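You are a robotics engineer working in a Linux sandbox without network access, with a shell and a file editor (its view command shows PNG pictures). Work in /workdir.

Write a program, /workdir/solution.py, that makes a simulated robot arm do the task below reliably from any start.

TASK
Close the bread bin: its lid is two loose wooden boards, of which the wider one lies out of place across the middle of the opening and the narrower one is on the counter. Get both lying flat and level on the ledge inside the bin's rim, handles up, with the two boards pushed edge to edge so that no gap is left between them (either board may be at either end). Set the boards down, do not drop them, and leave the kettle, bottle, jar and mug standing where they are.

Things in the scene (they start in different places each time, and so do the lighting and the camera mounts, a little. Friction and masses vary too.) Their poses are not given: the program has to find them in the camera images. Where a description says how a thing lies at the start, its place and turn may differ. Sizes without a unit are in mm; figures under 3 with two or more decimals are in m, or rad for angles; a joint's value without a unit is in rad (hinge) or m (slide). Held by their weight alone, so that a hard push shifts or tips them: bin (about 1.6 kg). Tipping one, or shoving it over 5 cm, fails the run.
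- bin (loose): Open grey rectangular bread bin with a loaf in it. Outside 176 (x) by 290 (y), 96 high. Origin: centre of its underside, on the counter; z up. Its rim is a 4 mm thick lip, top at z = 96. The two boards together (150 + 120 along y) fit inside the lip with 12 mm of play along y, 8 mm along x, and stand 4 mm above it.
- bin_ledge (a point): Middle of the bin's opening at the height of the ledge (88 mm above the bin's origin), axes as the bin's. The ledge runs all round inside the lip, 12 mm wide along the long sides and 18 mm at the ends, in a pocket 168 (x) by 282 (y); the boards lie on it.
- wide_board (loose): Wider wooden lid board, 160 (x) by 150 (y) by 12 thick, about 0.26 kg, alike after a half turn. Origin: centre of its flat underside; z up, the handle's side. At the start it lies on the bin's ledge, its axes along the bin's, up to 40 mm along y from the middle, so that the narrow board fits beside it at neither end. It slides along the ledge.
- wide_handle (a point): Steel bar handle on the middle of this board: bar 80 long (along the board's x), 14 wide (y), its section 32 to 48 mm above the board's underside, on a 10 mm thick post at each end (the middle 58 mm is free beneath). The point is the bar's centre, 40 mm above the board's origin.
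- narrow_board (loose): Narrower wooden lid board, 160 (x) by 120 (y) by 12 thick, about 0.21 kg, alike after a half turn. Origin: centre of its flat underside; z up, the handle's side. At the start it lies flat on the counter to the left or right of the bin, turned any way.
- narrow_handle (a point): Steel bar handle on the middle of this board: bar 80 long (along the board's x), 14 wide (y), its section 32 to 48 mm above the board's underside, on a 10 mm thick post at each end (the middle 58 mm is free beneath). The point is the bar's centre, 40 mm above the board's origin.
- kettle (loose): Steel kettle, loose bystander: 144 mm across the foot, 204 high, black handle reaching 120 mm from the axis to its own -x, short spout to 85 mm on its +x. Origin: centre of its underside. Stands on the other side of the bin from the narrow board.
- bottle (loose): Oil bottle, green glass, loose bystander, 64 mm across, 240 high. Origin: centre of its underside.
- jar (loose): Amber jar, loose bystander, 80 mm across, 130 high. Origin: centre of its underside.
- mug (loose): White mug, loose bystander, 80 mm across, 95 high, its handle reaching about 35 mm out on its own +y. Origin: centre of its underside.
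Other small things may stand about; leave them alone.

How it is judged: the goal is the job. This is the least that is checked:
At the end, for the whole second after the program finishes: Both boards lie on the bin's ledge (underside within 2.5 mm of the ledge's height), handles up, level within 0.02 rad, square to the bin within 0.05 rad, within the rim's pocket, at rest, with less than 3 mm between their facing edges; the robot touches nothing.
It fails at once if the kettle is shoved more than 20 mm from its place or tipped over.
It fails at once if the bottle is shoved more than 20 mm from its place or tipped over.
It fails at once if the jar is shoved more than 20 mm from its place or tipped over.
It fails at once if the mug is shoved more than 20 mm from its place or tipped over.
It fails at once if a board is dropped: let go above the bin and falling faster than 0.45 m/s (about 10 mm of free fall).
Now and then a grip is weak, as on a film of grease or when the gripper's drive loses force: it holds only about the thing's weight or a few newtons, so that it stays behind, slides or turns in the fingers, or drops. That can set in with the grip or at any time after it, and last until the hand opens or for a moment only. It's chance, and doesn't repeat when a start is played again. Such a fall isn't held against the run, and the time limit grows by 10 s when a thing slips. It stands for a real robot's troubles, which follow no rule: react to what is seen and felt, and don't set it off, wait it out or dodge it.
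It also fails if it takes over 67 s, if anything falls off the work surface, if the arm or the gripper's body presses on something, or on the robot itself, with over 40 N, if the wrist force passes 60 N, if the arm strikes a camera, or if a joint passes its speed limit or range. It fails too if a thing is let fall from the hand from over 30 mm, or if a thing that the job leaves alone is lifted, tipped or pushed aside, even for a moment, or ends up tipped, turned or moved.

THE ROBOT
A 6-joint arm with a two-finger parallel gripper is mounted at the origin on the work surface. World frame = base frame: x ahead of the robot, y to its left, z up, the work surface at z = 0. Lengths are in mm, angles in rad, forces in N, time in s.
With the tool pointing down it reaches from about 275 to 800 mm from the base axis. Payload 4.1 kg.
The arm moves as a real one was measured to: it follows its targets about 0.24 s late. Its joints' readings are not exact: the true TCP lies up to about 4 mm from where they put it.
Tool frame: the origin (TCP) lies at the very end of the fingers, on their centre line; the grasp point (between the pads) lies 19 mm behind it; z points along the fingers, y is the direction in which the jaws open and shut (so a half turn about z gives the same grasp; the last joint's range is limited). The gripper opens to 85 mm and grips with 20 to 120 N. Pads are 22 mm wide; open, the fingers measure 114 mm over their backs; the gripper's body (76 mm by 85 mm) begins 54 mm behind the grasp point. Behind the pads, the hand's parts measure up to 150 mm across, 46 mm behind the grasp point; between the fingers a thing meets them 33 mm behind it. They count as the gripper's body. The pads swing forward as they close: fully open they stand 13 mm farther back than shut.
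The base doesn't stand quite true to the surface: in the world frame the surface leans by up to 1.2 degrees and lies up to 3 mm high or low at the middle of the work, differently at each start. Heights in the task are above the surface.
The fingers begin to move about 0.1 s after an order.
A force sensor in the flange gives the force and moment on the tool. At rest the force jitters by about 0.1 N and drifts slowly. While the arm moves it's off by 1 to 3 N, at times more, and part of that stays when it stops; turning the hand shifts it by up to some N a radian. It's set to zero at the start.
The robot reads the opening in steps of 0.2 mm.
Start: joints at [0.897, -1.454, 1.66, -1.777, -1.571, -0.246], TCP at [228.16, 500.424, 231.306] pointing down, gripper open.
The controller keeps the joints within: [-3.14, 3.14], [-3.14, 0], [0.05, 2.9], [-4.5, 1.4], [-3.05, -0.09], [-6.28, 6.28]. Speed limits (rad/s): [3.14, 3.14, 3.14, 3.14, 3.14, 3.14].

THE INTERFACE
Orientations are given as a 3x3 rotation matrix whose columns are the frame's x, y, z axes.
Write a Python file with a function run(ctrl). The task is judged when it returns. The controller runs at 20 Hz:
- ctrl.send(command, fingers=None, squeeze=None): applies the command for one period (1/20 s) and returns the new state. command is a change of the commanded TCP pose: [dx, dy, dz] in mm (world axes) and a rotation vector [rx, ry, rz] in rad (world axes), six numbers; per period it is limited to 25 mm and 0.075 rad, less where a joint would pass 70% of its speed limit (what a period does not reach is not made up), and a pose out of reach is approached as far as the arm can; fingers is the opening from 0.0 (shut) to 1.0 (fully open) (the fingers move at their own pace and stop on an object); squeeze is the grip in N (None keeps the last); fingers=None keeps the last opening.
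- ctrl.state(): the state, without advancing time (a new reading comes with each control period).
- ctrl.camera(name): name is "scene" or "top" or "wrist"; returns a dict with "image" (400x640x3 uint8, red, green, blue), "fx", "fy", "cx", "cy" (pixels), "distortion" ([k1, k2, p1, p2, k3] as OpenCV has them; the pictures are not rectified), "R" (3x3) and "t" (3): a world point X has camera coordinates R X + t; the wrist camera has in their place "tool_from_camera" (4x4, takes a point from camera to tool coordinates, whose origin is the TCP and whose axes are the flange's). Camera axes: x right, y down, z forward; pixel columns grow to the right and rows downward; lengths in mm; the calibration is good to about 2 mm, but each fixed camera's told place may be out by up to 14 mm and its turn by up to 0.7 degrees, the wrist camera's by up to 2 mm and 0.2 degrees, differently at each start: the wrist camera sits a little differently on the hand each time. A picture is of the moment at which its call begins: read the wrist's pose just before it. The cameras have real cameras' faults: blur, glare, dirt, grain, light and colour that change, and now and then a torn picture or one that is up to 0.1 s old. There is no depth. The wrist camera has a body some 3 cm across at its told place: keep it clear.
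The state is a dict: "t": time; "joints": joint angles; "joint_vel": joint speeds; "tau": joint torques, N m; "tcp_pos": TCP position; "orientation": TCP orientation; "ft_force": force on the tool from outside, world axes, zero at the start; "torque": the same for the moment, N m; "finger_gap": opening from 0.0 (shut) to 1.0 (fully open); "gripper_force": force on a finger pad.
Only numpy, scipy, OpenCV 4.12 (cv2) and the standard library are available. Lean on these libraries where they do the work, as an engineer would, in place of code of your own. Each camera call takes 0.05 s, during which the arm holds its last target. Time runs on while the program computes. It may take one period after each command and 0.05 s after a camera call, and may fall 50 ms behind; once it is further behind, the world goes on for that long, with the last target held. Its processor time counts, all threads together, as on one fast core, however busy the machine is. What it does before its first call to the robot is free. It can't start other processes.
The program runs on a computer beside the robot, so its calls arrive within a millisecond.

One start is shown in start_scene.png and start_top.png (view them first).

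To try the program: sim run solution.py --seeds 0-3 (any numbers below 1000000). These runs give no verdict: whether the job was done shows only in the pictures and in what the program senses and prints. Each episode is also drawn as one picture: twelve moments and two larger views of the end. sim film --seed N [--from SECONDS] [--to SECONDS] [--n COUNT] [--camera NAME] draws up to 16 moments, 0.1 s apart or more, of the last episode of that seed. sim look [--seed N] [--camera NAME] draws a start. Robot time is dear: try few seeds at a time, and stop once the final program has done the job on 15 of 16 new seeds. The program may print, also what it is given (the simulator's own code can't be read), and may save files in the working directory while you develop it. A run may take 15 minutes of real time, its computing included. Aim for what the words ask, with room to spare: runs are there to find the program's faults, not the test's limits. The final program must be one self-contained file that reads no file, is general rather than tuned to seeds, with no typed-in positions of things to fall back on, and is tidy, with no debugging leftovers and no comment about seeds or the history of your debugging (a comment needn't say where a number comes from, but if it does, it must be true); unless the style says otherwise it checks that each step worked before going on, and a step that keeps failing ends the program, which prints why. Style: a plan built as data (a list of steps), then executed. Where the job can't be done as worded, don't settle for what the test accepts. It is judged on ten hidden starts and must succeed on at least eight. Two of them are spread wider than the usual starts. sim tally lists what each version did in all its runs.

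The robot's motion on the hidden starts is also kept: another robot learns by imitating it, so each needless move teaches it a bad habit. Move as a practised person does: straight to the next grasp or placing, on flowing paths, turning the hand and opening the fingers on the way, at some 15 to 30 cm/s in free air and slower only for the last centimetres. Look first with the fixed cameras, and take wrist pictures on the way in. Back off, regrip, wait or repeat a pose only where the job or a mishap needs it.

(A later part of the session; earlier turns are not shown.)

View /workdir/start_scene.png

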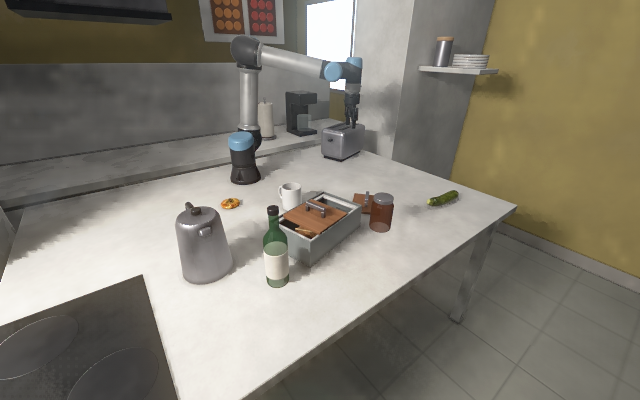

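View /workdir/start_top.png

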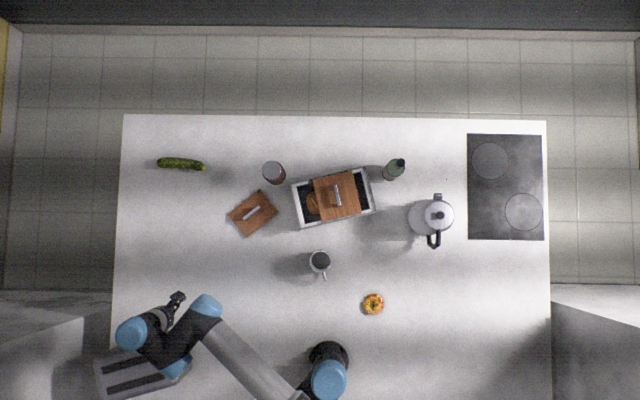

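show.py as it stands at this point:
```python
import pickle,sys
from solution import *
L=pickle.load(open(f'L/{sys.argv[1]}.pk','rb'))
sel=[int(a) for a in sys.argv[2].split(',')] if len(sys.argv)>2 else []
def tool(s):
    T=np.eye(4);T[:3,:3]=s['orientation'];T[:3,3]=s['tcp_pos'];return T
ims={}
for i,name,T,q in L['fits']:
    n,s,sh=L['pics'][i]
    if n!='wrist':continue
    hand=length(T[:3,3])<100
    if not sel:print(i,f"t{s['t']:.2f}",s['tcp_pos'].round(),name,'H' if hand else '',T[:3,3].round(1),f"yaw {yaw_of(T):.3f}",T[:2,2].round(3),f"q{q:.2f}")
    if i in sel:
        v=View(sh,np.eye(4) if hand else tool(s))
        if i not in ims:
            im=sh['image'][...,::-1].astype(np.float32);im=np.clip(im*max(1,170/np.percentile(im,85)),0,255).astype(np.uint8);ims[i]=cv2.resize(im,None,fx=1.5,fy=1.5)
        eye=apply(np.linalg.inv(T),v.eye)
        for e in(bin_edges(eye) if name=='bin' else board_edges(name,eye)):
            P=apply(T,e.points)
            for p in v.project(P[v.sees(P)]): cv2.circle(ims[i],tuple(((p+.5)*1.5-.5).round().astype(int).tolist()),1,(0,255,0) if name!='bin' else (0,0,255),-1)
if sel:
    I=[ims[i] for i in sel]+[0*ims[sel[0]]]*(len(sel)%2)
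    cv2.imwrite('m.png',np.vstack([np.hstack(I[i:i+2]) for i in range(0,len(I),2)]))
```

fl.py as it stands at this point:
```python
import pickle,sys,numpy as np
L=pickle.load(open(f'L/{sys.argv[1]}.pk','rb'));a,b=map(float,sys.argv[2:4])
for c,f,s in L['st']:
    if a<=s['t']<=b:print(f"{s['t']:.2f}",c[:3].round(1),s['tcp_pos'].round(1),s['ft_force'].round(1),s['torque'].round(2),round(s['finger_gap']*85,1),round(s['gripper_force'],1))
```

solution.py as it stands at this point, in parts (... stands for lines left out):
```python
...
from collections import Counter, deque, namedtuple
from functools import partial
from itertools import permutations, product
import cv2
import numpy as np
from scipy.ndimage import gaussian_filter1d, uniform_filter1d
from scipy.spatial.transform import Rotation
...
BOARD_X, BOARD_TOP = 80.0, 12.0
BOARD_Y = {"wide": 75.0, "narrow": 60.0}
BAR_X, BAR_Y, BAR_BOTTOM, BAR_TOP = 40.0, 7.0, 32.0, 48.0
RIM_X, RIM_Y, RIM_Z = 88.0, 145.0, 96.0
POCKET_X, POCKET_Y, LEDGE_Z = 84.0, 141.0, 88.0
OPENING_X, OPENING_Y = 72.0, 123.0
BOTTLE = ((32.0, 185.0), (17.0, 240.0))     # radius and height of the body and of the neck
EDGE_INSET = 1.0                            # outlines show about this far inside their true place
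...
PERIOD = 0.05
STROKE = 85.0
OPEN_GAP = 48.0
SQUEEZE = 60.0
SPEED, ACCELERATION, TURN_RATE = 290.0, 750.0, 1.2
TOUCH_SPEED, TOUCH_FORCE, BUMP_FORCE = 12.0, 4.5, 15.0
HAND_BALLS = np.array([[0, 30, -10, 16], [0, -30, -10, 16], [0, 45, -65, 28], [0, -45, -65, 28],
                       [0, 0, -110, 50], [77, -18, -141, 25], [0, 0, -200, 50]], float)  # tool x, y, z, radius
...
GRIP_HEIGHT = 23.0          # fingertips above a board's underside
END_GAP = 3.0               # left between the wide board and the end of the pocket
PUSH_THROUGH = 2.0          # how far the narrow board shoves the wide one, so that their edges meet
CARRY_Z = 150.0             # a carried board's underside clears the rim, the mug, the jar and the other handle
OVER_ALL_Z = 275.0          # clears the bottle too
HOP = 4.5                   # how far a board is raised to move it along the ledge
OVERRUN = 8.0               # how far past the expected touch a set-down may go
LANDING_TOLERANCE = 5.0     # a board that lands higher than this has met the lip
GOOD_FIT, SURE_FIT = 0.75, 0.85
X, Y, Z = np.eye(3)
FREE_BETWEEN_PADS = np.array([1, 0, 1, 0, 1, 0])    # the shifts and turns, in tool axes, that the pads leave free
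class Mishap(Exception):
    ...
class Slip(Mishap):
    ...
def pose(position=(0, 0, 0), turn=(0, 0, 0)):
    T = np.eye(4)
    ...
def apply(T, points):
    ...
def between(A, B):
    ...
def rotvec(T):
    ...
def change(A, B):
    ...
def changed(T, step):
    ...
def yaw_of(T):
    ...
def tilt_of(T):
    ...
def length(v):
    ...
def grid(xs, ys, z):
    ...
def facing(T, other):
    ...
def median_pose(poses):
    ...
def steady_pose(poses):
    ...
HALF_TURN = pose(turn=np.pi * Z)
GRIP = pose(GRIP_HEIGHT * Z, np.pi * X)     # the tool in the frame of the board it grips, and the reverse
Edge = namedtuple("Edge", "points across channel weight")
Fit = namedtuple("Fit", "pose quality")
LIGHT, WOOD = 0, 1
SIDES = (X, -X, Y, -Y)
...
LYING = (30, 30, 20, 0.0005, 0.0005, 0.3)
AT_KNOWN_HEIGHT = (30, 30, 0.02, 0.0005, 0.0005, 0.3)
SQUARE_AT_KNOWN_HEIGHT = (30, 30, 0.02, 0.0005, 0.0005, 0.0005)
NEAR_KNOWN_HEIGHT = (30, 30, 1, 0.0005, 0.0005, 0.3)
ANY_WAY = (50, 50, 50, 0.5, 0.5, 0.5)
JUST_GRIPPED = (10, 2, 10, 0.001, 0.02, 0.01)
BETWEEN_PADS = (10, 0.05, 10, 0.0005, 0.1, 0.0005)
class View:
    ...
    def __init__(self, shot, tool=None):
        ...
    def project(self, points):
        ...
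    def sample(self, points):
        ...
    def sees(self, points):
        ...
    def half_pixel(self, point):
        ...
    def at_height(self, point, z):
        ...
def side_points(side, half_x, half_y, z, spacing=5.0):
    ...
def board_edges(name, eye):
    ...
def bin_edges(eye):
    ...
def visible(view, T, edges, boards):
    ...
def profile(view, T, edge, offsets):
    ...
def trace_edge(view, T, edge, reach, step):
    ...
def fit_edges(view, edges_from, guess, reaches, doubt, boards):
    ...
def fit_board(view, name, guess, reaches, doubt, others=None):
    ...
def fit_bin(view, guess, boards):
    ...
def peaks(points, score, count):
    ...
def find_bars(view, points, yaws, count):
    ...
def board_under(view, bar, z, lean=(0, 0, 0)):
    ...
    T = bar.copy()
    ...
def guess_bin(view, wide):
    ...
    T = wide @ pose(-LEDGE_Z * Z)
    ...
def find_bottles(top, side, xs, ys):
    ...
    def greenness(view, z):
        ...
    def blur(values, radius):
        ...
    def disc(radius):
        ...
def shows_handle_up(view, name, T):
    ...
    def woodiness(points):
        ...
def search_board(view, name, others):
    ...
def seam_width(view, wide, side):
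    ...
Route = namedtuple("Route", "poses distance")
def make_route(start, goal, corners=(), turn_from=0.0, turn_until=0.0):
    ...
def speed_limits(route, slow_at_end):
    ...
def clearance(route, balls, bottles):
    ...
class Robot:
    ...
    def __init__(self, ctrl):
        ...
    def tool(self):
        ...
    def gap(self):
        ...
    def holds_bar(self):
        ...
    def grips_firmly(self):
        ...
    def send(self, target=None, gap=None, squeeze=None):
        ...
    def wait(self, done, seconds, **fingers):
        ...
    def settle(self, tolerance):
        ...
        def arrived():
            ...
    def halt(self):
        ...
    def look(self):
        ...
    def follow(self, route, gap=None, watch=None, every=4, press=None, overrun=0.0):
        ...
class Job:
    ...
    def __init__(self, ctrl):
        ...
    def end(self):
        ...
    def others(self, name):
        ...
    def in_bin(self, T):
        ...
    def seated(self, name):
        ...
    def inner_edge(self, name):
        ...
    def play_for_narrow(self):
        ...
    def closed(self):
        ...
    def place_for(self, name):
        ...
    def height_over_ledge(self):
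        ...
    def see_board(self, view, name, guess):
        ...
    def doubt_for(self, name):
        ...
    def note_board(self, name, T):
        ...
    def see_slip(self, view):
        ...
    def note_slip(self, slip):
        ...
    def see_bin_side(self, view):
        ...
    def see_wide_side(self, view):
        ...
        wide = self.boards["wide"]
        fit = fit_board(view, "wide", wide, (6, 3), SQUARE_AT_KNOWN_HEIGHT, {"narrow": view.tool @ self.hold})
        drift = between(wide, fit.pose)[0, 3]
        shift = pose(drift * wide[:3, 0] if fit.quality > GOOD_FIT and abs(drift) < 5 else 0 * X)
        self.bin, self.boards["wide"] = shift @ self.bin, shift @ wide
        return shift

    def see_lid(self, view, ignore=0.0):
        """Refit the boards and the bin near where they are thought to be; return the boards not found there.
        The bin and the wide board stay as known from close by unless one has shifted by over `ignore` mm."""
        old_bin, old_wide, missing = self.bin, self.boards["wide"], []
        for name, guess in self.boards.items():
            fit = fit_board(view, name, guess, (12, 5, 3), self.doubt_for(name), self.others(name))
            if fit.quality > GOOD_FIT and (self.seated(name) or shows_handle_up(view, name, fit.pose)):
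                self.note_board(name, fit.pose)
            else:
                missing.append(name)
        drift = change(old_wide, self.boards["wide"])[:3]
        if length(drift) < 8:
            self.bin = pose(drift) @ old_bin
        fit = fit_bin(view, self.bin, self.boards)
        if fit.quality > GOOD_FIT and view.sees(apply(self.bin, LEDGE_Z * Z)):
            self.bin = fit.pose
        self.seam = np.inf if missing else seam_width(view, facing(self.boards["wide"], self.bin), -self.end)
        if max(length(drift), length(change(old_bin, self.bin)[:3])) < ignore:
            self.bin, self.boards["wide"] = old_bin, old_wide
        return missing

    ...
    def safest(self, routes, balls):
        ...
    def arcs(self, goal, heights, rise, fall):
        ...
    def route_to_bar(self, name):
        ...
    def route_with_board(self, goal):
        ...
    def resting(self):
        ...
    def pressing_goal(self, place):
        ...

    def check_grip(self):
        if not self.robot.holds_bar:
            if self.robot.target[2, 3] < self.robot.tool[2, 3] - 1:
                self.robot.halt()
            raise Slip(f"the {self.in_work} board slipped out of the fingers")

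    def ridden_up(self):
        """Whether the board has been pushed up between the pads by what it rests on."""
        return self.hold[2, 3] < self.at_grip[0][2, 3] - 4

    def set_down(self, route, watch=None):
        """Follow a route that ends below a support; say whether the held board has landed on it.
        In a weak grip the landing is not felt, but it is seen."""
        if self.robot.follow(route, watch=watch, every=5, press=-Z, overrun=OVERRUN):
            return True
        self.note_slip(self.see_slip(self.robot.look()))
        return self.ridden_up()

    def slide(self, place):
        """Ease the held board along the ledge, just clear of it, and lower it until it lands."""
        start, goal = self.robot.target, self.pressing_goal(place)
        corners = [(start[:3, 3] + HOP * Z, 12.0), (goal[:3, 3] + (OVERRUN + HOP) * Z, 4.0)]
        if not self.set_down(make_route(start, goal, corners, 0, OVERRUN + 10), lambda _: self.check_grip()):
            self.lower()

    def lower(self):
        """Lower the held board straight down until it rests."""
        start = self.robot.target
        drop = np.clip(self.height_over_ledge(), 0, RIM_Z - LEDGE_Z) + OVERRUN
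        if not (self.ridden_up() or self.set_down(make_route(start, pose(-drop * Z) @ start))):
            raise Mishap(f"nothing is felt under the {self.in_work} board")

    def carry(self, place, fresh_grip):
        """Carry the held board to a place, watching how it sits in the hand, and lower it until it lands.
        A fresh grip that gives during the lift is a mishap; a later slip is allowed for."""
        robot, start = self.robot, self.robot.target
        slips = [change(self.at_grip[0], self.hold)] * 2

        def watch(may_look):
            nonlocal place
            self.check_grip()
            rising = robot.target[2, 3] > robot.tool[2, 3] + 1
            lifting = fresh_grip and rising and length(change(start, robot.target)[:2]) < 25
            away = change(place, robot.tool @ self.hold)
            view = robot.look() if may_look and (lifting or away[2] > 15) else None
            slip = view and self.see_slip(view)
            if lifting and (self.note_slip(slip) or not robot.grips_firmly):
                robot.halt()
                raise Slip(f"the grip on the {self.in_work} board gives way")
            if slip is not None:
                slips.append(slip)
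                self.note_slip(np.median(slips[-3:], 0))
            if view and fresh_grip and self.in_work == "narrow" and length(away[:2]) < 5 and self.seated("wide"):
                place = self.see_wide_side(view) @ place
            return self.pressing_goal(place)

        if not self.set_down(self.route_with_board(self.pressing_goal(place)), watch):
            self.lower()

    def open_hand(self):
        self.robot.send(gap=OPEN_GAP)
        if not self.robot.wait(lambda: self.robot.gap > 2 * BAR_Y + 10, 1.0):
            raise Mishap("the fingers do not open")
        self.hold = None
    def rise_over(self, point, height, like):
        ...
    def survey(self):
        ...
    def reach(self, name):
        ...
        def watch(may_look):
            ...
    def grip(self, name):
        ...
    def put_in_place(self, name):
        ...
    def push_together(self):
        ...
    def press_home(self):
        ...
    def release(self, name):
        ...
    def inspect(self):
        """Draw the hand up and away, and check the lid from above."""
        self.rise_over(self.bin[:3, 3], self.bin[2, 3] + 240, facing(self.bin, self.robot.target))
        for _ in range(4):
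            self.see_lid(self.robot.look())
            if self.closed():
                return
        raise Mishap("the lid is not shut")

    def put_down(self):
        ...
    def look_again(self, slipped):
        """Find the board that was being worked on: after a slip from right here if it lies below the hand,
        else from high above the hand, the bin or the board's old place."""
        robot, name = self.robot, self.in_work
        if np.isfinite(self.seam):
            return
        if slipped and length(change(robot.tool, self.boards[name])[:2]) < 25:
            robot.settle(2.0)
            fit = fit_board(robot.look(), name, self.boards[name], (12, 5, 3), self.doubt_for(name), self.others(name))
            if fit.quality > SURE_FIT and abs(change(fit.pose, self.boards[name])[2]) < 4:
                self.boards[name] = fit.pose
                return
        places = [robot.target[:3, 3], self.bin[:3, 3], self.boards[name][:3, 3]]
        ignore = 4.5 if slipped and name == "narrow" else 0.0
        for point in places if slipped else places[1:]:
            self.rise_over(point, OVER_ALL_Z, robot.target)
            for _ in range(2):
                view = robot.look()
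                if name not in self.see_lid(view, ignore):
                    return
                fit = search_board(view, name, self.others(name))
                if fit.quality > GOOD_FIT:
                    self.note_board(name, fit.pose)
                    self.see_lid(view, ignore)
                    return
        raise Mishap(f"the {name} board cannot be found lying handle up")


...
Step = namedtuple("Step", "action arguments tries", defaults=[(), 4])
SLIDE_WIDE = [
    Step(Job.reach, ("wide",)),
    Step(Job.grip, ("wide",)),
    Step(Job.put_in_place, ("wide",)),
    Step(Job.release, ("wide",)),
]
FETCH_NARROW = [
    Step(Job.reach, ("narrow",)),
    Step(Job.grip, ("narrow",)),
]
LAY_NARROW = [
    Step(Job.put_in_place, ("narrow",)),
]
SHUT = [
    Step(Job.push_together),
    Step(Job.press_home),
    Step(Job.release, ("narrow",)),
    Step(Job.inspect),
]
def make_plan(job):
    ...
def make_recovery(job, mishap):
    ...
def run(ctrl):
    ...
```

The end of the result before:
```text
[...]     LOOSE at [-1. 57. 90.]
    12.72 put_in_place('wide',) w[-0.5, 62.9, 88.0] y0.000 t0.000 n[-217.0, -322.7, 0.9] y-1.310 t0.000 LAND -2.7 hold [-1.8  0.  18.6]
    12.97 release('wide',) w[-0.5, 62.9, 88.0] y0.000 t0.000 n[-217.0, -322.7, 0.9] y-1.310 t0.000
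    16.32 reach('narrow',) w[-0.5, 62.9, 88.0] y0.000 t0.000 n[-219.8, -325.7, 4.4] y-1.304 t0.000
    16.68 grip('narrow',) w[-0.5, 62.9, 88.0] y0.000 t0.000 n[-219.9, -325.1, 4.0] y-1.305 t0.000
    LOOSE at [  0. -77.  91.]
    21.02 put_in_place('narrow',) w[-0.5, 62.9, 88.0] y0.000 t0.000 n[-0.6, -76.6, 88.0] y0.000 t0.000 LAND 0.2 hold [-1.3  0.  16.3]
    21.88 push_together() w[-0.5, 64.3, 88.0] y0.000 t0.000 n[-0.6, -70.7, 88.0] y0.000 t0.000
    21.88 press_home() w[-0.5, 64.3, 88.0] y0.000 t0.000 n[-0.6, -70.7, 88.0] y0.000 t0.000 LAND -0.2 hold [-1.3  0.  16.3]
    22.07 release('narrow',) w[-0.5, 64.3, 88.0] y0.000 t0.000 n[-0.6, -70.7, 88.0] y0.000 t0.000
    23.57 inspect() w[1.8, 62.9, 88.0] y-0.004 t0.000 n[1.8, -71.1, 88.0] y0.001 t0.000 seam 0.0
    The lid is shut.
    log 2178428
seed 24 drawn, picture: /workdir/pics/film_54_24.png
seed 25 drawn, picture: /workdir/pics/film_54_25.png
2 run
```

```bash
cd /workdir && for k in 2178350 2178428; do python3 show.py $k | grep -vE " bin " | cut -c1-120; python3 - <<E
import pickle
from solution import *
L=pickle.load(open('L/$k.pk','rb'))
for i,n,T,q in L['fits']:
    s=L['pics'][i][1]
    if L['pics'][i][0]=='wrist' and n!='bin' and abs(s['finger_gap']*85-14)<3:
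        t=np.eye(4);t[:3,:3]=s['orientation'];t[:3,3]=s['tcp_pos'];print('   hand',i,round(s['t'],2),n,between(t,T)[:3,3].round(1),round(q,2))
E
done
```

```text
2 t2.83 [633.  28. 236.] wide  [698.3 -45.3  88.8] yaw -0.000 [-0. -0.] q0.97
3 t3.02 [661.  -5. 222.] wide  [698.4 -44.8  90.1] yaw -0.001 [-0. -0.] q0.91
4 t3.23 [683. -30. 193.] wide  [697.3 -43.5  84.7] yaw 0.005 [-0. -0.] q0.47
5 t3.42 [693. -40. 158.] wide  [696.2 -43.4  85.2] yaw 0.008 [-0. -0.] q0.45
6 t4.22 [698. -45. 113.] wide  [696.2 -42.7  89.4] yaw 0.010 [-0.  0.] q0.74
7 t6.33 [698.  13. 105.] wide  [695.6  13.3  82.5] yaw 0.016 [-0.002 -0.   ] q0.73
8 t7.03 [698.  13. 103.] wide  [696.   16.2  89.5] yaw 0.020 [-0. -0.] q0.87
9 t8.72 [ 554. -210.  200.] narrow  [ 594.6 -262.5    1.7] yaw 1.036 [ 0. -0.] q0.05
10 t8.93 [ 526. -252.  195.] narrow  [ 490.6 -310.    -6.2] yaw 0.994 [-0.  0.] q0.98
11 t9.12 [ 508. -280.  177.] narrow  [ 492.1 -302.9   -7.2] yaw 0.976 [-0. -0.] q1.00
12 t9.32 [ 497. -299.  141.] narrow  [ 490.8 -301.8   -6.3] yaw 0.967 [-0. -0.] q0.99
13 t9.53 [ 493. -305.   97.] narrow  [ 490.4 -301.4   -7. ] yaw 0.968 [-0. -0.] q0.99
14 t9.72 [ 492. -305.   60.] narrow  [ 490.2 -301.    -9.3] yaw 0.969 [-0. -0.] q1.00
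15 t10.53 [ 490. -302.   16.] narrow  [ 490.4 -300.8   -7.8] yaw 0.968 [-0.005 -0.007] q1.00
16 t10.82 [ 490. -301.   20.] narrow  [ 490.2 -300.5   -4.8] yaw 0.968 [-0.014 -0.022] q1.00
17 t11.12 [ 491. -302.   56.] narrow  [ 490.5 -300.9   31. ] yaw 0.968 [-0.015 -0.024] q1.00
18 t11.43 [ 492. -302.  121.] narrow  [ 491.8 -300.8   95.1] yaw 0.942 [-0.02  -0.028] q1.00
19 t11.72 [ 509. -287.  164.] narrow  [ 508.9 -286.   138.5] yaw 0.823 [-0.018 -0.019] q1.00
20 t12.03 [ 555. -248.  173.] narrow  [ 555.4 -247.1  148.1] yaw 0.635 [-0.015 -0.012] q1.00
21 t12.32 [ 609. -202.  174.] narrow  [ 609.  -201.9  147.8] yaw 0.422 [0.122 0.054] q0.57
22 t12.62 [ 662. -157.  174.] narrow  [ 662.9 -156.7  148.7] yaw 0.216 [-0.006 -0.002] q0.96
23 t12.93 [ 691. -132.  157.] narrow  [ 692.1 -131.   131.4] yaw 0.081 [-0.006 -0.001] q1.00
24 t13.22 [ 697. -127.  133.] narrow  [ 698.9 -126.   109.5] yaw 0.028 [-0.006 -0.001] q0.03
24 t13.22 [ 697. -127.  133.] wide  [693.9  10.7  89.5] yaw 0.017 [-0. -0.] q0.41
25 t14.62 [ 697. -126.  106.] narrow  [ 697.9 -125.7   82.1] yaw 0.016 [ 0.003 -0.   ] q1.00
26 t16.57 [ 698. -122.  101.] narrow  [ 698.  -117.4   89.4] yaw 0.021 [-0. -0.] q1.00
27 t18.07 [672. -52. 241.] wide  [696.5  15.3  89.5] yaw 0.027 [-0. -0.] q0.99
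27 t18.07 [672. -52. 241.] narrow  [ 701.8 -127.9   89.4] yaw 0.013 [-0. -0.] q0.84
28 t18.12 [672. -51. 241.] wide  [696.5  15.9  89.5] yaw 0.027 [-0. -0.] q0.90
28 t18.12 [672. -51. 241.] narrow  [ 701.4 -128.    89.4] yaw 0.013 [-0. -0.] q0.84
29 t18.18 [672. -51. 241.] wide  [696.5  14.   89.5] yaw 0.025 [-0. -0.] q0.99
29 t18.18 [672. -51. 241.] narrow  [ 703.2 -127.6   89.4] yaw 0.003 [-0. -0.] q0.69
30 t18.23 [672. -50. 241.] wide  [696.6  16.   89.5] yaw 0.025 [-0. -0.] q0.95
30 t18.23 [672. -50. 241.] narrow  [ 701.3 -128.    89.4] yaw 0.009 [-0. -0.] q0.76
31 t18.48 [672. -51. 241.] narrow  [ 702.9 -127.6   89.4] yaw 0.002 [-0. -0.] q0.63
32 t18.68 [675. -59. 242.] narrow  [ 703.4 -128.1   89.4] yaw 0.003 [-0. -0.] q0.68
33 t18.88 [683. -80. 241.] narrow  [ 701.9 -129.8   89.4] yaw 0.013 [-0. -0.] q0.55
34 t19.07 [ 692. -104.  234.] narrow  [ 700.1 -119.3   89.4] yaw 0.014 [-0. -0.] q0.98
35 t19.27 [ 699. -119.  209.] narrow  [ 700.  -118.6   89.4] yaw 0.016 [-0. -0.] q0.96
36 t19.48 [ 701. -122.  172.] narrow  [ 699.3 -118.4   89.4] yaw 0.022 [-0. -0.] q0.97
37 t20.32 [ 700. -119.  113.] narrow  [ 698.3 -119.7   89.4] yaw 0.019 [-0.001  0.001] q1.00
38 t21.12 [ 700. -119.  113.] narrow  [ 698.9 -117.2   89.4] yaw 0.020 [-0.001  0.001] q1.00
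39 t22.62 [671. -49. 241.] wide  [696.4  18.1  89.5] yaw 0.026 [-0. -0.] q1.00
39 t22.62 [671. -49. 241.] narrow  [ 703.2 -125.1   89.4] yaw 0.012 [-0.001  0.001] q0.88
40 t22.68 [671. -49. 241.] wide  [696.3  18.2  89.5] yaw 0.025 [-0. -0.] q0.78
40 t22.68 [671. -49. 241.] narrow  [ 702.1 -117.6   85.9] yaw 0.021 [-0.001  0.001] q0.99
   hand 6 4.22 wide [-2.  -2.3 23.4] 0.74
   hand 7 6.33 wide [-2.1 -0.  23. ] 0.73
   hand 15 10.53 narrow [ 0.6 -0.5 24. ] 1.0
   hand 16 10.82 narrow [ 0.7 -0.5 24.9] 1.0
   hand 17 11.12 narrow [ 0.6 -0.5 25.3] 1.0
   hand 18 11.43 narrow [ 0.5 -0.5 25.8] 1.0
   hand 19 11.72 narrow [ 0.7 -0.5 25.6] 1.0
   hand 20 12.03 narrow [ 1.4 -0.5 25.4] 1.0
   hand 21 12.32 narrow [ 0.2 -0.5 26.6] 0.57
   hand 22 12.62 narrow [ 1.2 -0.5 25.3] 0.96
   hand 23 12.93 narrow [ 0.8 -0.5 25.9] 1.0
   hand 24 13.22 narrow [ 2.2 -0.5 24. ] 0.03
   hand 24 13.22 wide [   1.2 -137.3   44.1] 0.41
   hand 25 14.62 narrow [ 0.6 -0.5 24. ] 1.0
   hand 37 20.32 narrow [-1.9  0.2 23.7] 1.0
2 t2.67 [590.  48. 238.] wide  [671.6 -32.   88.6] yaw -0.076 [-0. -0.] q0.99
3 t2.88 [622.   9. 234.] wide  [672.4 -31.   90.2] yaw -0.075 [ 0. -0.] q0.94
4 t3.08 [649. -16. 217.] wide  [672.9 -32.4  87.5] yaw -0.077 [ 0. -0.] q0.93
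5 t3.27 [665. -28. 185.] wide  [671.8 -32.6  87.7] yaw -0.074 [ 0. -0.] q0.84
6 t3.48 [670. -31. 152.] wide  [671.2 -33.2  80.2] yaw -0.072 [ 0. -0.] q0.90
7 t4.22 [672. -32. 111.] wide  [670.7 -31.8  87.7] yaw -0.073 [-0. -0.] q0.89
8 t6.47 [681.  53. 104.] wide  [679.2  54.   84. ] yaw -0.081 [-0.012  0.001] q1.00
9 t7.33 [681.  53.  99.] wide  [678.7  47.   87.7] yaw -0.075 [ 0. -0.] q0.80
10 t7.38 [681.  53.  99.] wide  [678.7  47.1  87.7] yaw -0.076 [ 0. -0.] q0.87
11 t8.97 [650.  -5. 275.] wide  [679.4  47.6  87.7] yaw -0.075 [ 0. -0.] q0.90
11 t8.97 [650.  -5. 275.] narrow  [ 416.6 -316.8  -22.8] yaw 1.756 [ 0. -0.] q0.63
12 t9.18 [650.  -6. 275.] wide  [679.5  47.9  87.7] yaw -0.073 [ 0. -0.] q0.90
13 t9.38 [654.   1. 275.] wide  [679.7  48.1  87.7] yaw -0.069 [ 0. -0.] q0.90
14 t9.57 [664.  19. 274.] wide  [680.9  48.3  87.7] yaw -0.069 [ 0. -0.] q0.83
15 t9.78 [673.  35. 262.] wide  [681.1  48.2  87.7] yaw -0.071 [ 0. -0.] q0.89
16 t9.97 [678.  44. 232.] wide  [680.6  48.   87.7] yaw -0.073 [ 0. -0.] q0.87
17 t10.18 [681.  47. 191.] wide  [680.   47.8  87.7] yaw -0.075 [ 0. -0.] q0.83
18 t10.38 [681.  48. 154.] wide  [679.4  47.4  87.7] yaw -0.074 [ 0. -0.] q0.81
19 t11.18 [680.  48. 111.] wide  [678.8  47.3  87.7] yaw -0.075 [ 0. -0.] q0.81
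20 t12.72 [682.  55. 104.] wide  [680.   54.2  85. ] yaw -0.077 [-0.  0.] q0.89
21 t12.97 [682.  55. 103.] wide  [680.   53.5  87.7] yaw -0.073 [ 0. -0.] q0.84
22 t14.97 [ 486. -239.  199.] narrow  [ 432.9 -317.2    3.8] yaw -1.399 [-0.  0.] q0.96
23 t15.18 [ 460. -279.  191.] narrow  [ 433.7 -317.1    5.1] yaw -1.389 [-0. -0.] q0.99
24 t15.38 [ 443. -304.  169.] narrow  [ 433.2 -317.     4.6] yaw -1.384 [-0. -0.] q0.99
25 t15.57 [ 436. -314.  134.] narrow  [ 432.5 -316.5    4.2] yaw -1.381 [-0. -0.] q1.00
26 t15.78 [ 434. -317.   93.] narrow  [ 432.  -316.1    4.1] yaw -1.380 [-0. -0.] q1.00
27 t15.97 [ 434. -317.   61.] narrow  [ 431.5 -315.8    4. ] yaw -1.378 [-0. -0.] q1.00
28 t16.68 [ 432. -316.   28.] narrow  [ 432.  -315.5    3.7] yaw -1.380 [-0.001  0.006] q1.00
29 t16.98 [ 432. -316.   31.] narrow  [ 431.8 -315.2    6.8] yaw -1.380 [-0.003  0.016] q1.00
30 t17.27 [ 432. -316.   68.] narrow  [ 432.1 -315.6   42.8] yaw -1.379 [-0.003  0.021] q1.00
31 t17.57 [ 434. -315.  130.] narrow  [ 433.8 -314.   105.3] yaw -1.331 [-0.004  0.017] q1.00
32 t17.88 [ 449. -289.  166.] narrow  [ 448.7 -288.4  141.5] yaw -1.185 [-0.004  0.01 ] q1.00
33 t18.18 [ 483. -235.  172.] narrow  [ 482.3 -233.9  147.3] yaw -0.963 [-0.009  0.013] q1.00
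34 t18.48 [ 528. -180.  173.] narrow  [ 527.4 -179.3  148.2] yaw -0.722 [-0.012  0.01 ] q1.00
35 t18.77 [ 584. -136.  173.] narrow  [ 583.8 -135.4  148.7] yaw -0.478 [-0.  0.] q0.87
36 t19.07 [ 641. -102.  171.] narrow  [ 640.2 -102.   146.8] yaw -0.257 [-0.011  0.003] q0.92
37 t19.38 [667. -87. 149.] narrow  [665.9 -86.7 125.1] yaw -0.128 [-0.003  0.   ] q1.00
37 t19.38 [667. -87. 149.] wide  [678.3  51.3  87.7] yaw -0.076 [ 0. -0.] q0.98
38 t19.68 [670. -85. 128.] narrow  [669.  -84.4 103.8] yaw -0.085 [-0.001 -0.   ] q1.00
38 t19.68 [670. -85. 128.] wide  [678.9  61.8  87.7] yaw -0.076 [ 0. -0.] q0.97
39 t21.02 [669. -84. 104.] narrow  [667.8 -84.1  87.8] yaw -0.075 [ 0.031 -0.002] q1.00
40 t22.07 [670. -78. 104.] narrow  [668.5 -78.5  87.7] yaw -0.073 [ 0. -0.] q1.00
41 t23.57 [650.  -8. 239.] wide  [680.6  56.5  87.7] yaw -0.072 [ 0. -0.] q0.99
41 t23.57 [650.  -8. 239.] narrow  [671.5 -77.2  87.7] yaw -0.067 [ 0. -0.] q0.98
   hand 7 4.22 wide [-1.7 -0.5 23.5] 0.89
   hand 8 6.47 wide [-2.1 -0.5 19.6] 1.0
   hand 19 11.18 wide [-1.3  0.6 23.3] 0.81
   hand 20 12.72 wide [-1.8  0.6 18.6] 0.89
   hand 28 16.68 narrow [-0.8 -0.  23.9] 1.0
   hand 29 16.98 narrow [-0.7 -0.  24.5] 1.0
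   hand 30 17.27 narrow [-0.7 -0.  24.7] 1.0
   hand 31 17.57 narrow [-0.7 -0.  24.6] 1.0
   hand 32 17.88 narrow [-0.7 -0.  24.2] 1.0
   hand 33 18.18 narrow [-0.7 -0.  24.6] 1.0
   hand 34 18.48 narrow [-0.7 -0.  24.4] 1.0
   hand 35 18.77 narrow [-0.7 -0.  24.3] 0.87
   hand 36 19.07 narrow [-0.7 -0.  24.3] 0.92
   hand 37 19.38 narrow [-0.8 -0.  24.2] 1.0
   hand 37 19.38 wide [  -6.2 -138.4   61.7] 0.98
   hand 38 19.68 narrow [-0.9 -0.  24.2] 1.0
   hand 38 19.68 wide [  -3.5 -146.5   40.3] 0.97
   hand 39 21.02 narrow [-1.3 -0.  16.3] 1.0
```

```bash
cd /workdir && python3 fl.py 2178350 13.3 15.5; python3 show.py 2178350 4,6,24,25,26,27
```

View /workdir/m.png

```text
13.32 [ 0.   0.  -1.5] [ 697.  -126.3  128. ] [ 1.4  1.9 -2.7] [ 0.02 -0.03 -0.08] 12.8 60.0
13.38 [ 0.   0.  -1.3] [ 697.  -126.2  126. ] [ 1.5  2.7 -2.4] [ 0.02 -0.02 -0.08] 12.8 60.0
13.43 [ 0.   0.  -1.1] [ 697.1 -126.2  124.2] [ 2.1  2.6 -1.7] [ 0.01 -0.02 -0.08] 12.8 60.0
13.47 [ 0.   0.  -0.9] [ 697.1 -126.2  122.6] [ 2.1  1.9 -2. ] [ 0.01 -0.04 -0.07] 12.8 60.0
13.53 [ 0.   0.  -0.8] [ 697.1 -126.1  121.1] [ 1.8  2.6 -2.8] [-0.01 -0.06 -0.09] 12.8 60.0
13.57 [ 0.   0.  -0.7] [ 697.2 -126.1  119.8] [ 0.8  2.5 -2.9] [ 0.01 -0.05 -0.08] 12.8 60.0
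13.62 [ 0.   0.  -0.6] [ 697.2 -126.1  118.7] [ 1.   2.3 -2.2] [ 0.01 -0.03 -0.07] 12.8 60.0
13.68 [ 0.   0.  -0.6] [ 697.2 -126.1  117.6] [ 1.3  2.1 -2.1] [ 0.01 -0.03 -0.06] 12.8 60.0
13.72 [ 0.   0.  -0.6] [ 697.2 -126.1  116.7] [ 1.7  2.1 -2.4] [ 0.01 -0.04 -0.07] 12.8 60.0
13.78 [ 0.   0.  -0.6] [ 697.2 -126.1  115.9] [ 1.9  2.7 -1.7] [ 0.01 -0.04 -0.08] 12.8 60.0
13.82 [ 0.   0.  -0.6] [ 697.2 -126.1  115.2] [ 1.9  1.5 -0.7] [-0.01 -0.01 -0.06] 12.8 60.0
13.88 [ 0.   0.  -0.6] [ 697.2 -126.1  114.5] [1.1 1.2 1.2] [-0.22  0.01 -0.07] 15.1 0.5
13.93 [ 0.   0.  -0.6] [ 697.3 -126.1  114. ] [0.8 2.4 0.8] [-0.01 -0.02 -0.06] 15.1 0.0
13.97 [ 0.   0.  -0.6] [ 697.3 -126.1  113.4] [1.3 2.4 0.7] [-0.01 -0.01 -0.09] 15.1 0.0
14.03 [ 0.   0.  -0.6] [ 697.3 -126.2  112.8] [1.3 2.1 0.7] [ 0.   -0.01 -0.09] 15.1 0.0
14.07 [ 0.   0.  -0.6] [ 697.3 -126.1  112.1] [1.8 2.9 0.3] [-0.   -0.02 -0.08] 15.1 0.0
14.12 [ 0.   0.  -0.6] [ 697.3 -126.1  111.5] [1.5 2.5 0.6] [-0.01 -0.01 -0.07] 15.1 0.0
14.18 [ 0.   0.  -0.6] [ 697.3 -126.1  110.9] [2.1 2.5 0.6] [-0.01 -0.01 -0.08] 15.1 0.0
14.22 [ 0.   0.  -0.6] [ 697.3 -126.1  110.3] [ 1.9  2.9 -0.4] [-0.01 -0.02 -0.08] 15.1 0.0
14.28 [ 0.   0.  -0.6] [ 697.3 -126.1  109.7] [ 2.   2.7 -0.1] [ 0.   -0.04 -0.07] 15.1 0.0
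14.32 [ 0.   0.  -0.6] [ 697.3 -126.1  109.1] [ 2.4  3.1 -0.1] [-0.   -0.03 -0.09] 15.1 0.0
14.38 [ 0.   0.  -0.6] [ 697.3 -126.1  108.5] [2.2 2.6 0.1] [-0.01 -0.01 -0.09] 15.1 0.0
14.43 [ 0.   0.  -0.3] [ 697.3 -126.1  107.9] [2.3 3.4 0.4] [ 0.02 -0.03 -0.09] 15.1 0.0
14.47 [0. 0. 0.] [ 697.3 -126.1  107.3] [ 2.2  2.7 -0. ] [ 0.   -0.01 -0.08] 15.1 0.0
14.53 [0. 0. 0.] [ 697.3 -126.1  106.8] [ 1.4  2.6 -0.1] [ 0.01 -0.01 -0.07] 15.1 0.0
14.57 [0. 0. 0.] [ 697.3 -126.1  106.4] [ 1.7  1.9 -0.2] [-0.   -0.02 -0.08] 15.1 0.0
14.62 [0. 0. 0.] [ 697.3 -126.1  106.1] [1.7 2.4 0.1] [-0.01 -0.02 -0.07] 15.1 0.0
14.72 [ 0.   0.  -0.6] [ 697.3 -126.1  105.7] [ 1.9  2.8 -0.1] [ 0.   -0.03 -0.08] 15.1 0.0
14.78 [ 0.   0.  -0.6] [ 697.3 -126.1  105.6] [ 1.9  2.5 -0.3] [-0.   -0.03 -0.08] 15.1 0.0
14.82 [ 0.   0.  -0.6] [ 697.3 -126.1  105.4] [1.9 2.7 0.2] [ 0.   -0.03 -0.09] 15.1 0.0
14.88 [ 0.   0.  -0.6] [ 697.3 -126.2  105.1] [2.  2.3 0.2] [-0.   -0.02 -0.09] 15.1 0.0
14.93 [ 0.   0.  -0.6] [ 697.3 -126.2  104.7] [2.1 2.6 0.5] [-0.    0.   -0.08] 15.1 0.0
14.97 [ 0.   0.  -0.6] [ 697.3 -126.2  104.3] [2.2 2.7 0.2] [ 0.02 -0.01 -0.09] 15.1 0.0
15.03 [ 0.   0.  -0.6] [ 697.3 -126.1  103.8] [2.  2.7 0.3] [ 0.   -0.02 -0.08] 15.1 0.0
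15.07 [ 0.   0.  -0.6] [ 697.3 -126.1  103.2] [ 1.9  2.7 -0. ] [-0.01 -0.01 -0.08] 15.1 0.0
15.12 [ 0.   0.  -0.6] [ 697.3 -126.1  102.7] [3.1 2.5 0.6] [-0.01 -0.01 -0.1 ] 15.1 0.0
15.18 [ 0.   0.  -0.6] [ 697.3 -126.1  102.1] [2.7 2.8 0.1] [ 0.   -0.02 -0.08] 15.1 0.0
15.22 [ 0.   0.  -0.6] [ 697.3 -126.1  101.5] [2.4 2.7 0.2] [ 0.   -0.02 -0.09] 15.1 0.0
15.28 [ 0.   0.  -0.6] [ 697.3 -126.2  101. ] [2.4 2.9 1. ] [-0.    0.   -0.09] 15.1 0.1
15.32 [ 0.   0.  -0.6] [ 697.4 -126.2  100.6] [-0.7  3.3  8.3] [ 0.3   0.61 -0.05] 15.1 3.9
15.38 [ 0.1 -0.   3. ] [ 697.6 -126.2  100.5] [-2.   3.1 12.6] [ 0.43  0.92 -0.04] 15.1 6.2
15.43 [0.  0.  0.3] [ 697.7 -126.2  100.5] [-1.9  3.8 12.9] [ 0.44  0.94 -0.03] 15.1 6.4
15.47 [-0.  1.  0.] [ 697.7 -126.2  100.6] [-0.4  3.3  9.2] [ 0.27  0.56 -0.06] 15.1 4.5
```

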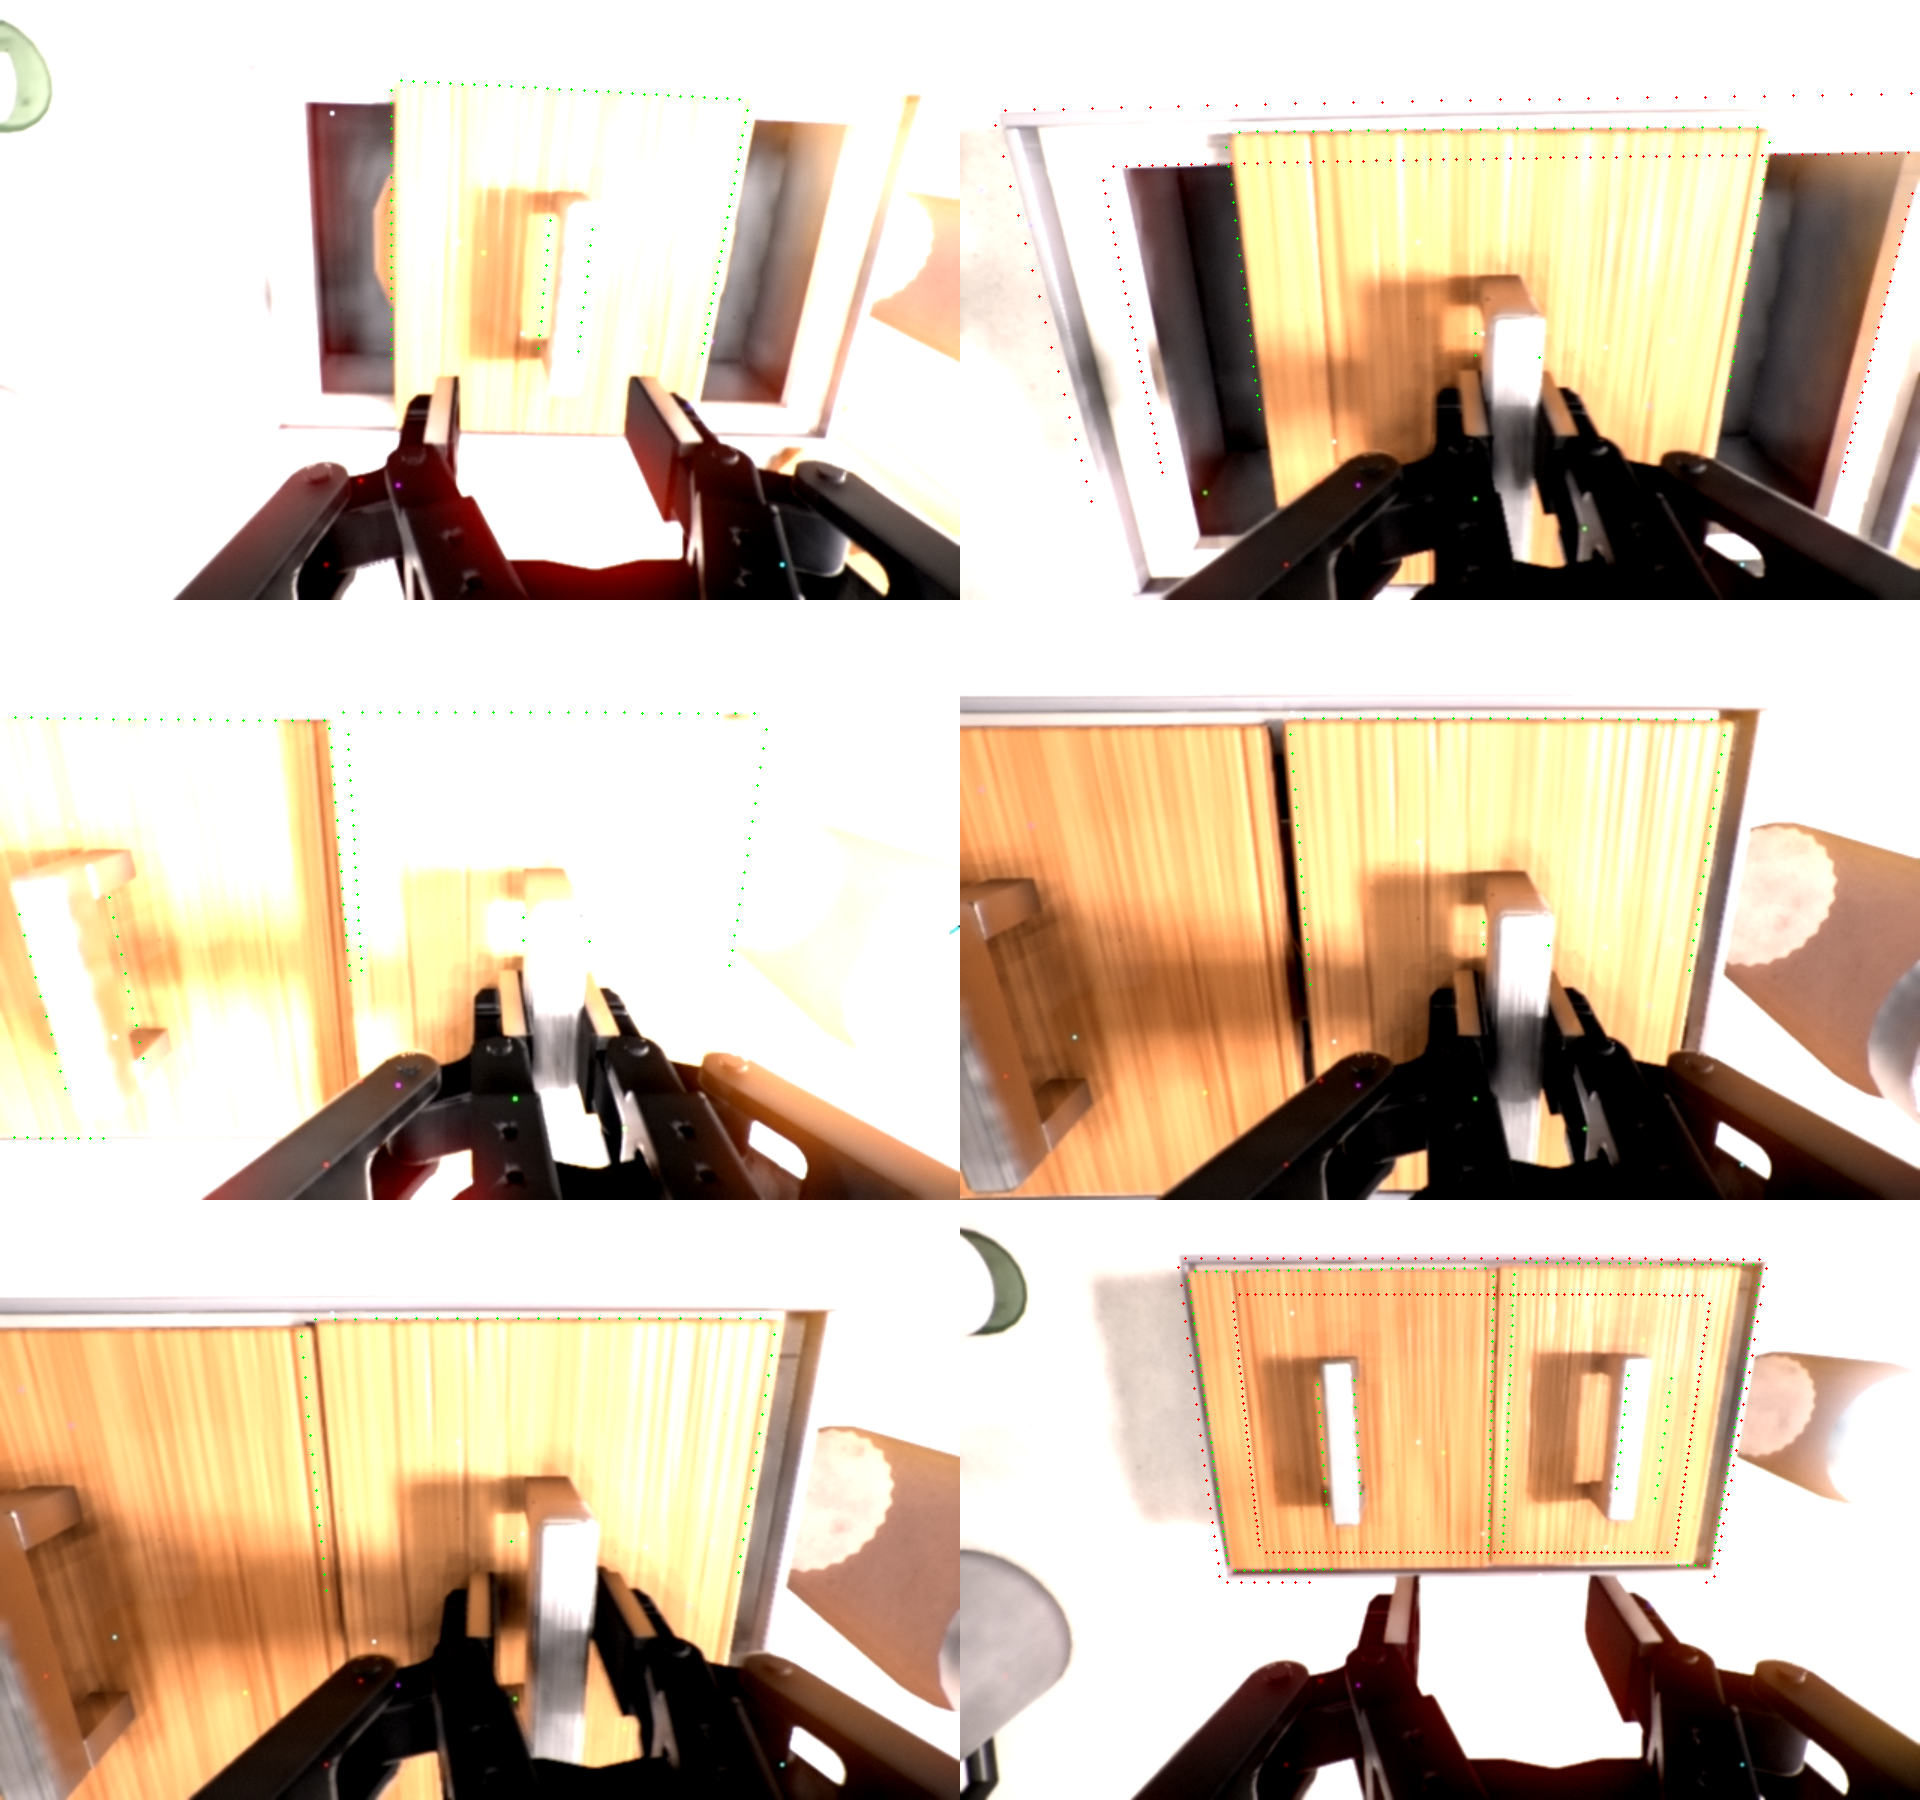

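```bash
cd /workdir && python3 - <<'E'
s=open('solution.py').read()
a=s.index("    def ridden_up(self):");b=s.index("    def carry(self")
s=s[:a]+'''    def set_down(self, route, watch=None):
        """Follow a route that ends below the held board's support until the landing is felt. In a weak grip it
        is not felt: the board stops all the same, and the pads slide on down its bar."""
        if not self.robot.follow(route, watch=watch, every=5, press=-Z, overrun=OVERRUN):
            self.hold = pose(-OVERRUN * Z) @ self.hold

    def slide(self, place):
        """Ease the held board along the ledge, just clear of it, and set it down."""
        start, goal = self.robot.target, self.pressing_goal(place)
        corners = [(start[:3, 3] + HOP * Z, 12.0), (goal[:3, 3] + (OVERRUN + HOP) * Z, 4.0)]
        self.set_down(make_route(start, goal, corners, 0, OVERRUN + 10), lambda _: self.check_grip())

    def lower(self):
        """Lower the held board straight onto the ledge, but never the fingertips onto the board."""
        start = self.robot.target
        drop = max(self.height_over_ledge(), 0) + min(OVERRUN, self.hold[2, 3] - BOARD_TOP - 3)
        if drop > 2:
            self.set_down(make_route(start, pose(-drop * Z) @ start))

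'''+s[b:]
def rep(a,b):
    global s
    assert s.count(a)==1,a
    s=s.replace(a,b)
rep('''        if not self.set_down(self.route_with_board(self.pressing_goal(place)), watch):
            self.lower()
''','''        self.set_down(self.route_with_board(self.pressing_goal(place)), watch)
''')
rep("and lower it until it lands.\n","and set it down.\n")
rep("def see_lid(self, view, ignore=0.0):","def see_lid(self, view, reaches=(12, 5, 3), ignore=0.0):")
rep("fit = fit_board(view, name, guess, (12, 5, 3), self.doubt_for(name), self.others(name))\n            if fit.quality > GOOD_FIT and (self.seated","fit = fit_board(view, name, guess, reaches, self.doubt_for(name), self.others(name))\n            if fit.quality > GOOD_FIT and (self.seated")
s=s.replace("self.see_lid(view, ignore)","self.see_lid(view, ignore=ignore)")
rep("self.see_lid(self.robot.look())","self.see_lid(self.robot.look(), reaches=(6, 3))")
open('solution.py','w').write(s)
E
cat > t11.py <<'E'
import pickle,glob,os
from solution import *
for f in sorted(glob.glob('L/*.pk'),key=os.path.getmtime)[-32:]:
    L=pickle.load(open(f,'rb'))
    ev=[e for e in L['ev'] if e[2]=='inspect']
    if not ev:continue
    t0,t1=ev[0][:2]
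    idx=[i for i,p in enumerate(L['pics']) if t0+.3<p[1]['t']<=t1]
    if not idx:continue
    i=idx[0];n,s,sh=L['pics'][i];T=np.eye(4);T[:3,:3]=s['orientation'];T[:3,3]=s['tcp_pos'];v=View(sh,T)
    o=f
    G={}
    for nm in('wide','narrow'):
        G[nm]=[x for x in L['fits'] if x[0]<i and x[1]==nm and x[3]>.55 and L['pics'][x[0]][1]['tcp_pos'][2]<125][-1][2]
    for r in((12,5,3),(6,3)):
        B=dict(G);o+=' |'
        for nm in B:
            F=fit_board(v,nm,G[nm],r,AT_KNOWN_HEIGHT,{k:B[k] for k in B if k!=nm});B[nm]=F.pose
            o+=f" {nm[0]} {change(G[nm],F.pose)[:2].round(1)} q{F.quality:.2f}"
        o+=f" apart {length(change(B['wide'],B['narrow'])[:2])-135:.1f}"
    print(o)
E
python3 t11.py
```

```text
L/2167624.pk | w [ 2.7 -0.1] q0.98 n [0.8 0.5] q1.00 apart -1.7 | w [ 2.7 -0.1] q0.98 n [0.8 0.5] q1.00 apart -1.7
L/2167633.pk | w [ 2.  -1.1] q0.99 n [ 0.6 -0.6] q0.99 apart -1.3 | w [ 2.  -1.1] q0.99 n [ 0.7 -0.7] q0.99 apart -1.3
L/2167686.pk | w [ 2.7 -0.9] q0.98 n [ 0.8 -0.3] q0.99 apart -1.2 | w [ 2.7 -0.9] q0.98 n [ 0.8 -0.3] q0.99 apart -1.2
L/2167791.pk | w [2.2 0.1] q0.99 n [ 0.6 -0.3] q0.99 apart -1.3 | w [2.2 0.1] q0.99 n [ 0.6 -0.3] q0.99 apart -1.3
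L/2167938.pk | w [ 2.1 -0.3] q0.99 n [0.4 0.6] q0.94 apart 1.2 | w [ 2.1 -0.3] q0.99 n [0.4 0.6] q0.94 apart 1.2
L/2167975.pk | w [ 3.1 -0.9] q0.98 n [ 0.7 -1.3] q0.98 apart -1.8 | w [ 3.1 -0.9] q0.98 n [ 0.7 -1.3] q0.98 apart -1.8
L/2168812.pk | w [2.5 1.1] q0.99 n [ 0.5 -0.6] q0.98 apart -0.6 | w [2.5 1.1] q0.99 n [ 0.5 -0.6] q0.98 apart -0.6
L/2169446.pk | w [ 2.8 -0.1] q0.98 n [ 0.6 -0.7] q0.99 apart -1.8 | w [ 2.8 -0.1] q0.98 n [ 0.6 -0.7] q0.99 apart -1.8
L/2170255.pk | w [ 2.5 -1.1] q0.98 n [1.5 0.3] q1.00 apart -0.6 | w [ 2.5 -1.1] q0.98 n [1.5 0.3] q1.00 apart -0.6
L/2171915.pk | w [ 3.4 -2.3] q1.00 n [ 0.5 -0.3] q0.99 apart -0.2 | w [ 3.3 -2.4] q1.00 n [ 0.5 -0.3] q0.98 apart -0.2
L/2172858.pk | w [ 1.5 -0.5] q0.98 n [ 0.4 -0.5] q1.00 apart -1.5 | w [ 1.5 -0.5] q0.98 n [ 0.4 -0.5] q1.00 apart -1.5
L/2175166.pk | w [0.9 2.2] q0.99 n [ 2.6 -0.2] q0.98 apart 0.5 | w [0.9 2.2] q0.99 n [ 2.6 -0.2] q0.98 apart 0.5
L/2178350.pk | w [ 0.6 -0.8] q0.99 n [  3.8 -10.5] q0.84 apart 8.4 | w [ 0.6 -0.8] q0.99 n [ 3.7 -1.6] q0.91 apart -0.5
L/2178428.pk | w [0.7 3. ] q0.99 n [2.9 1.3] q0.98 apart -1.0 | w [0.7 3. ] q0.99 n [2.9 1.3] q0.98 apart -1.0
```

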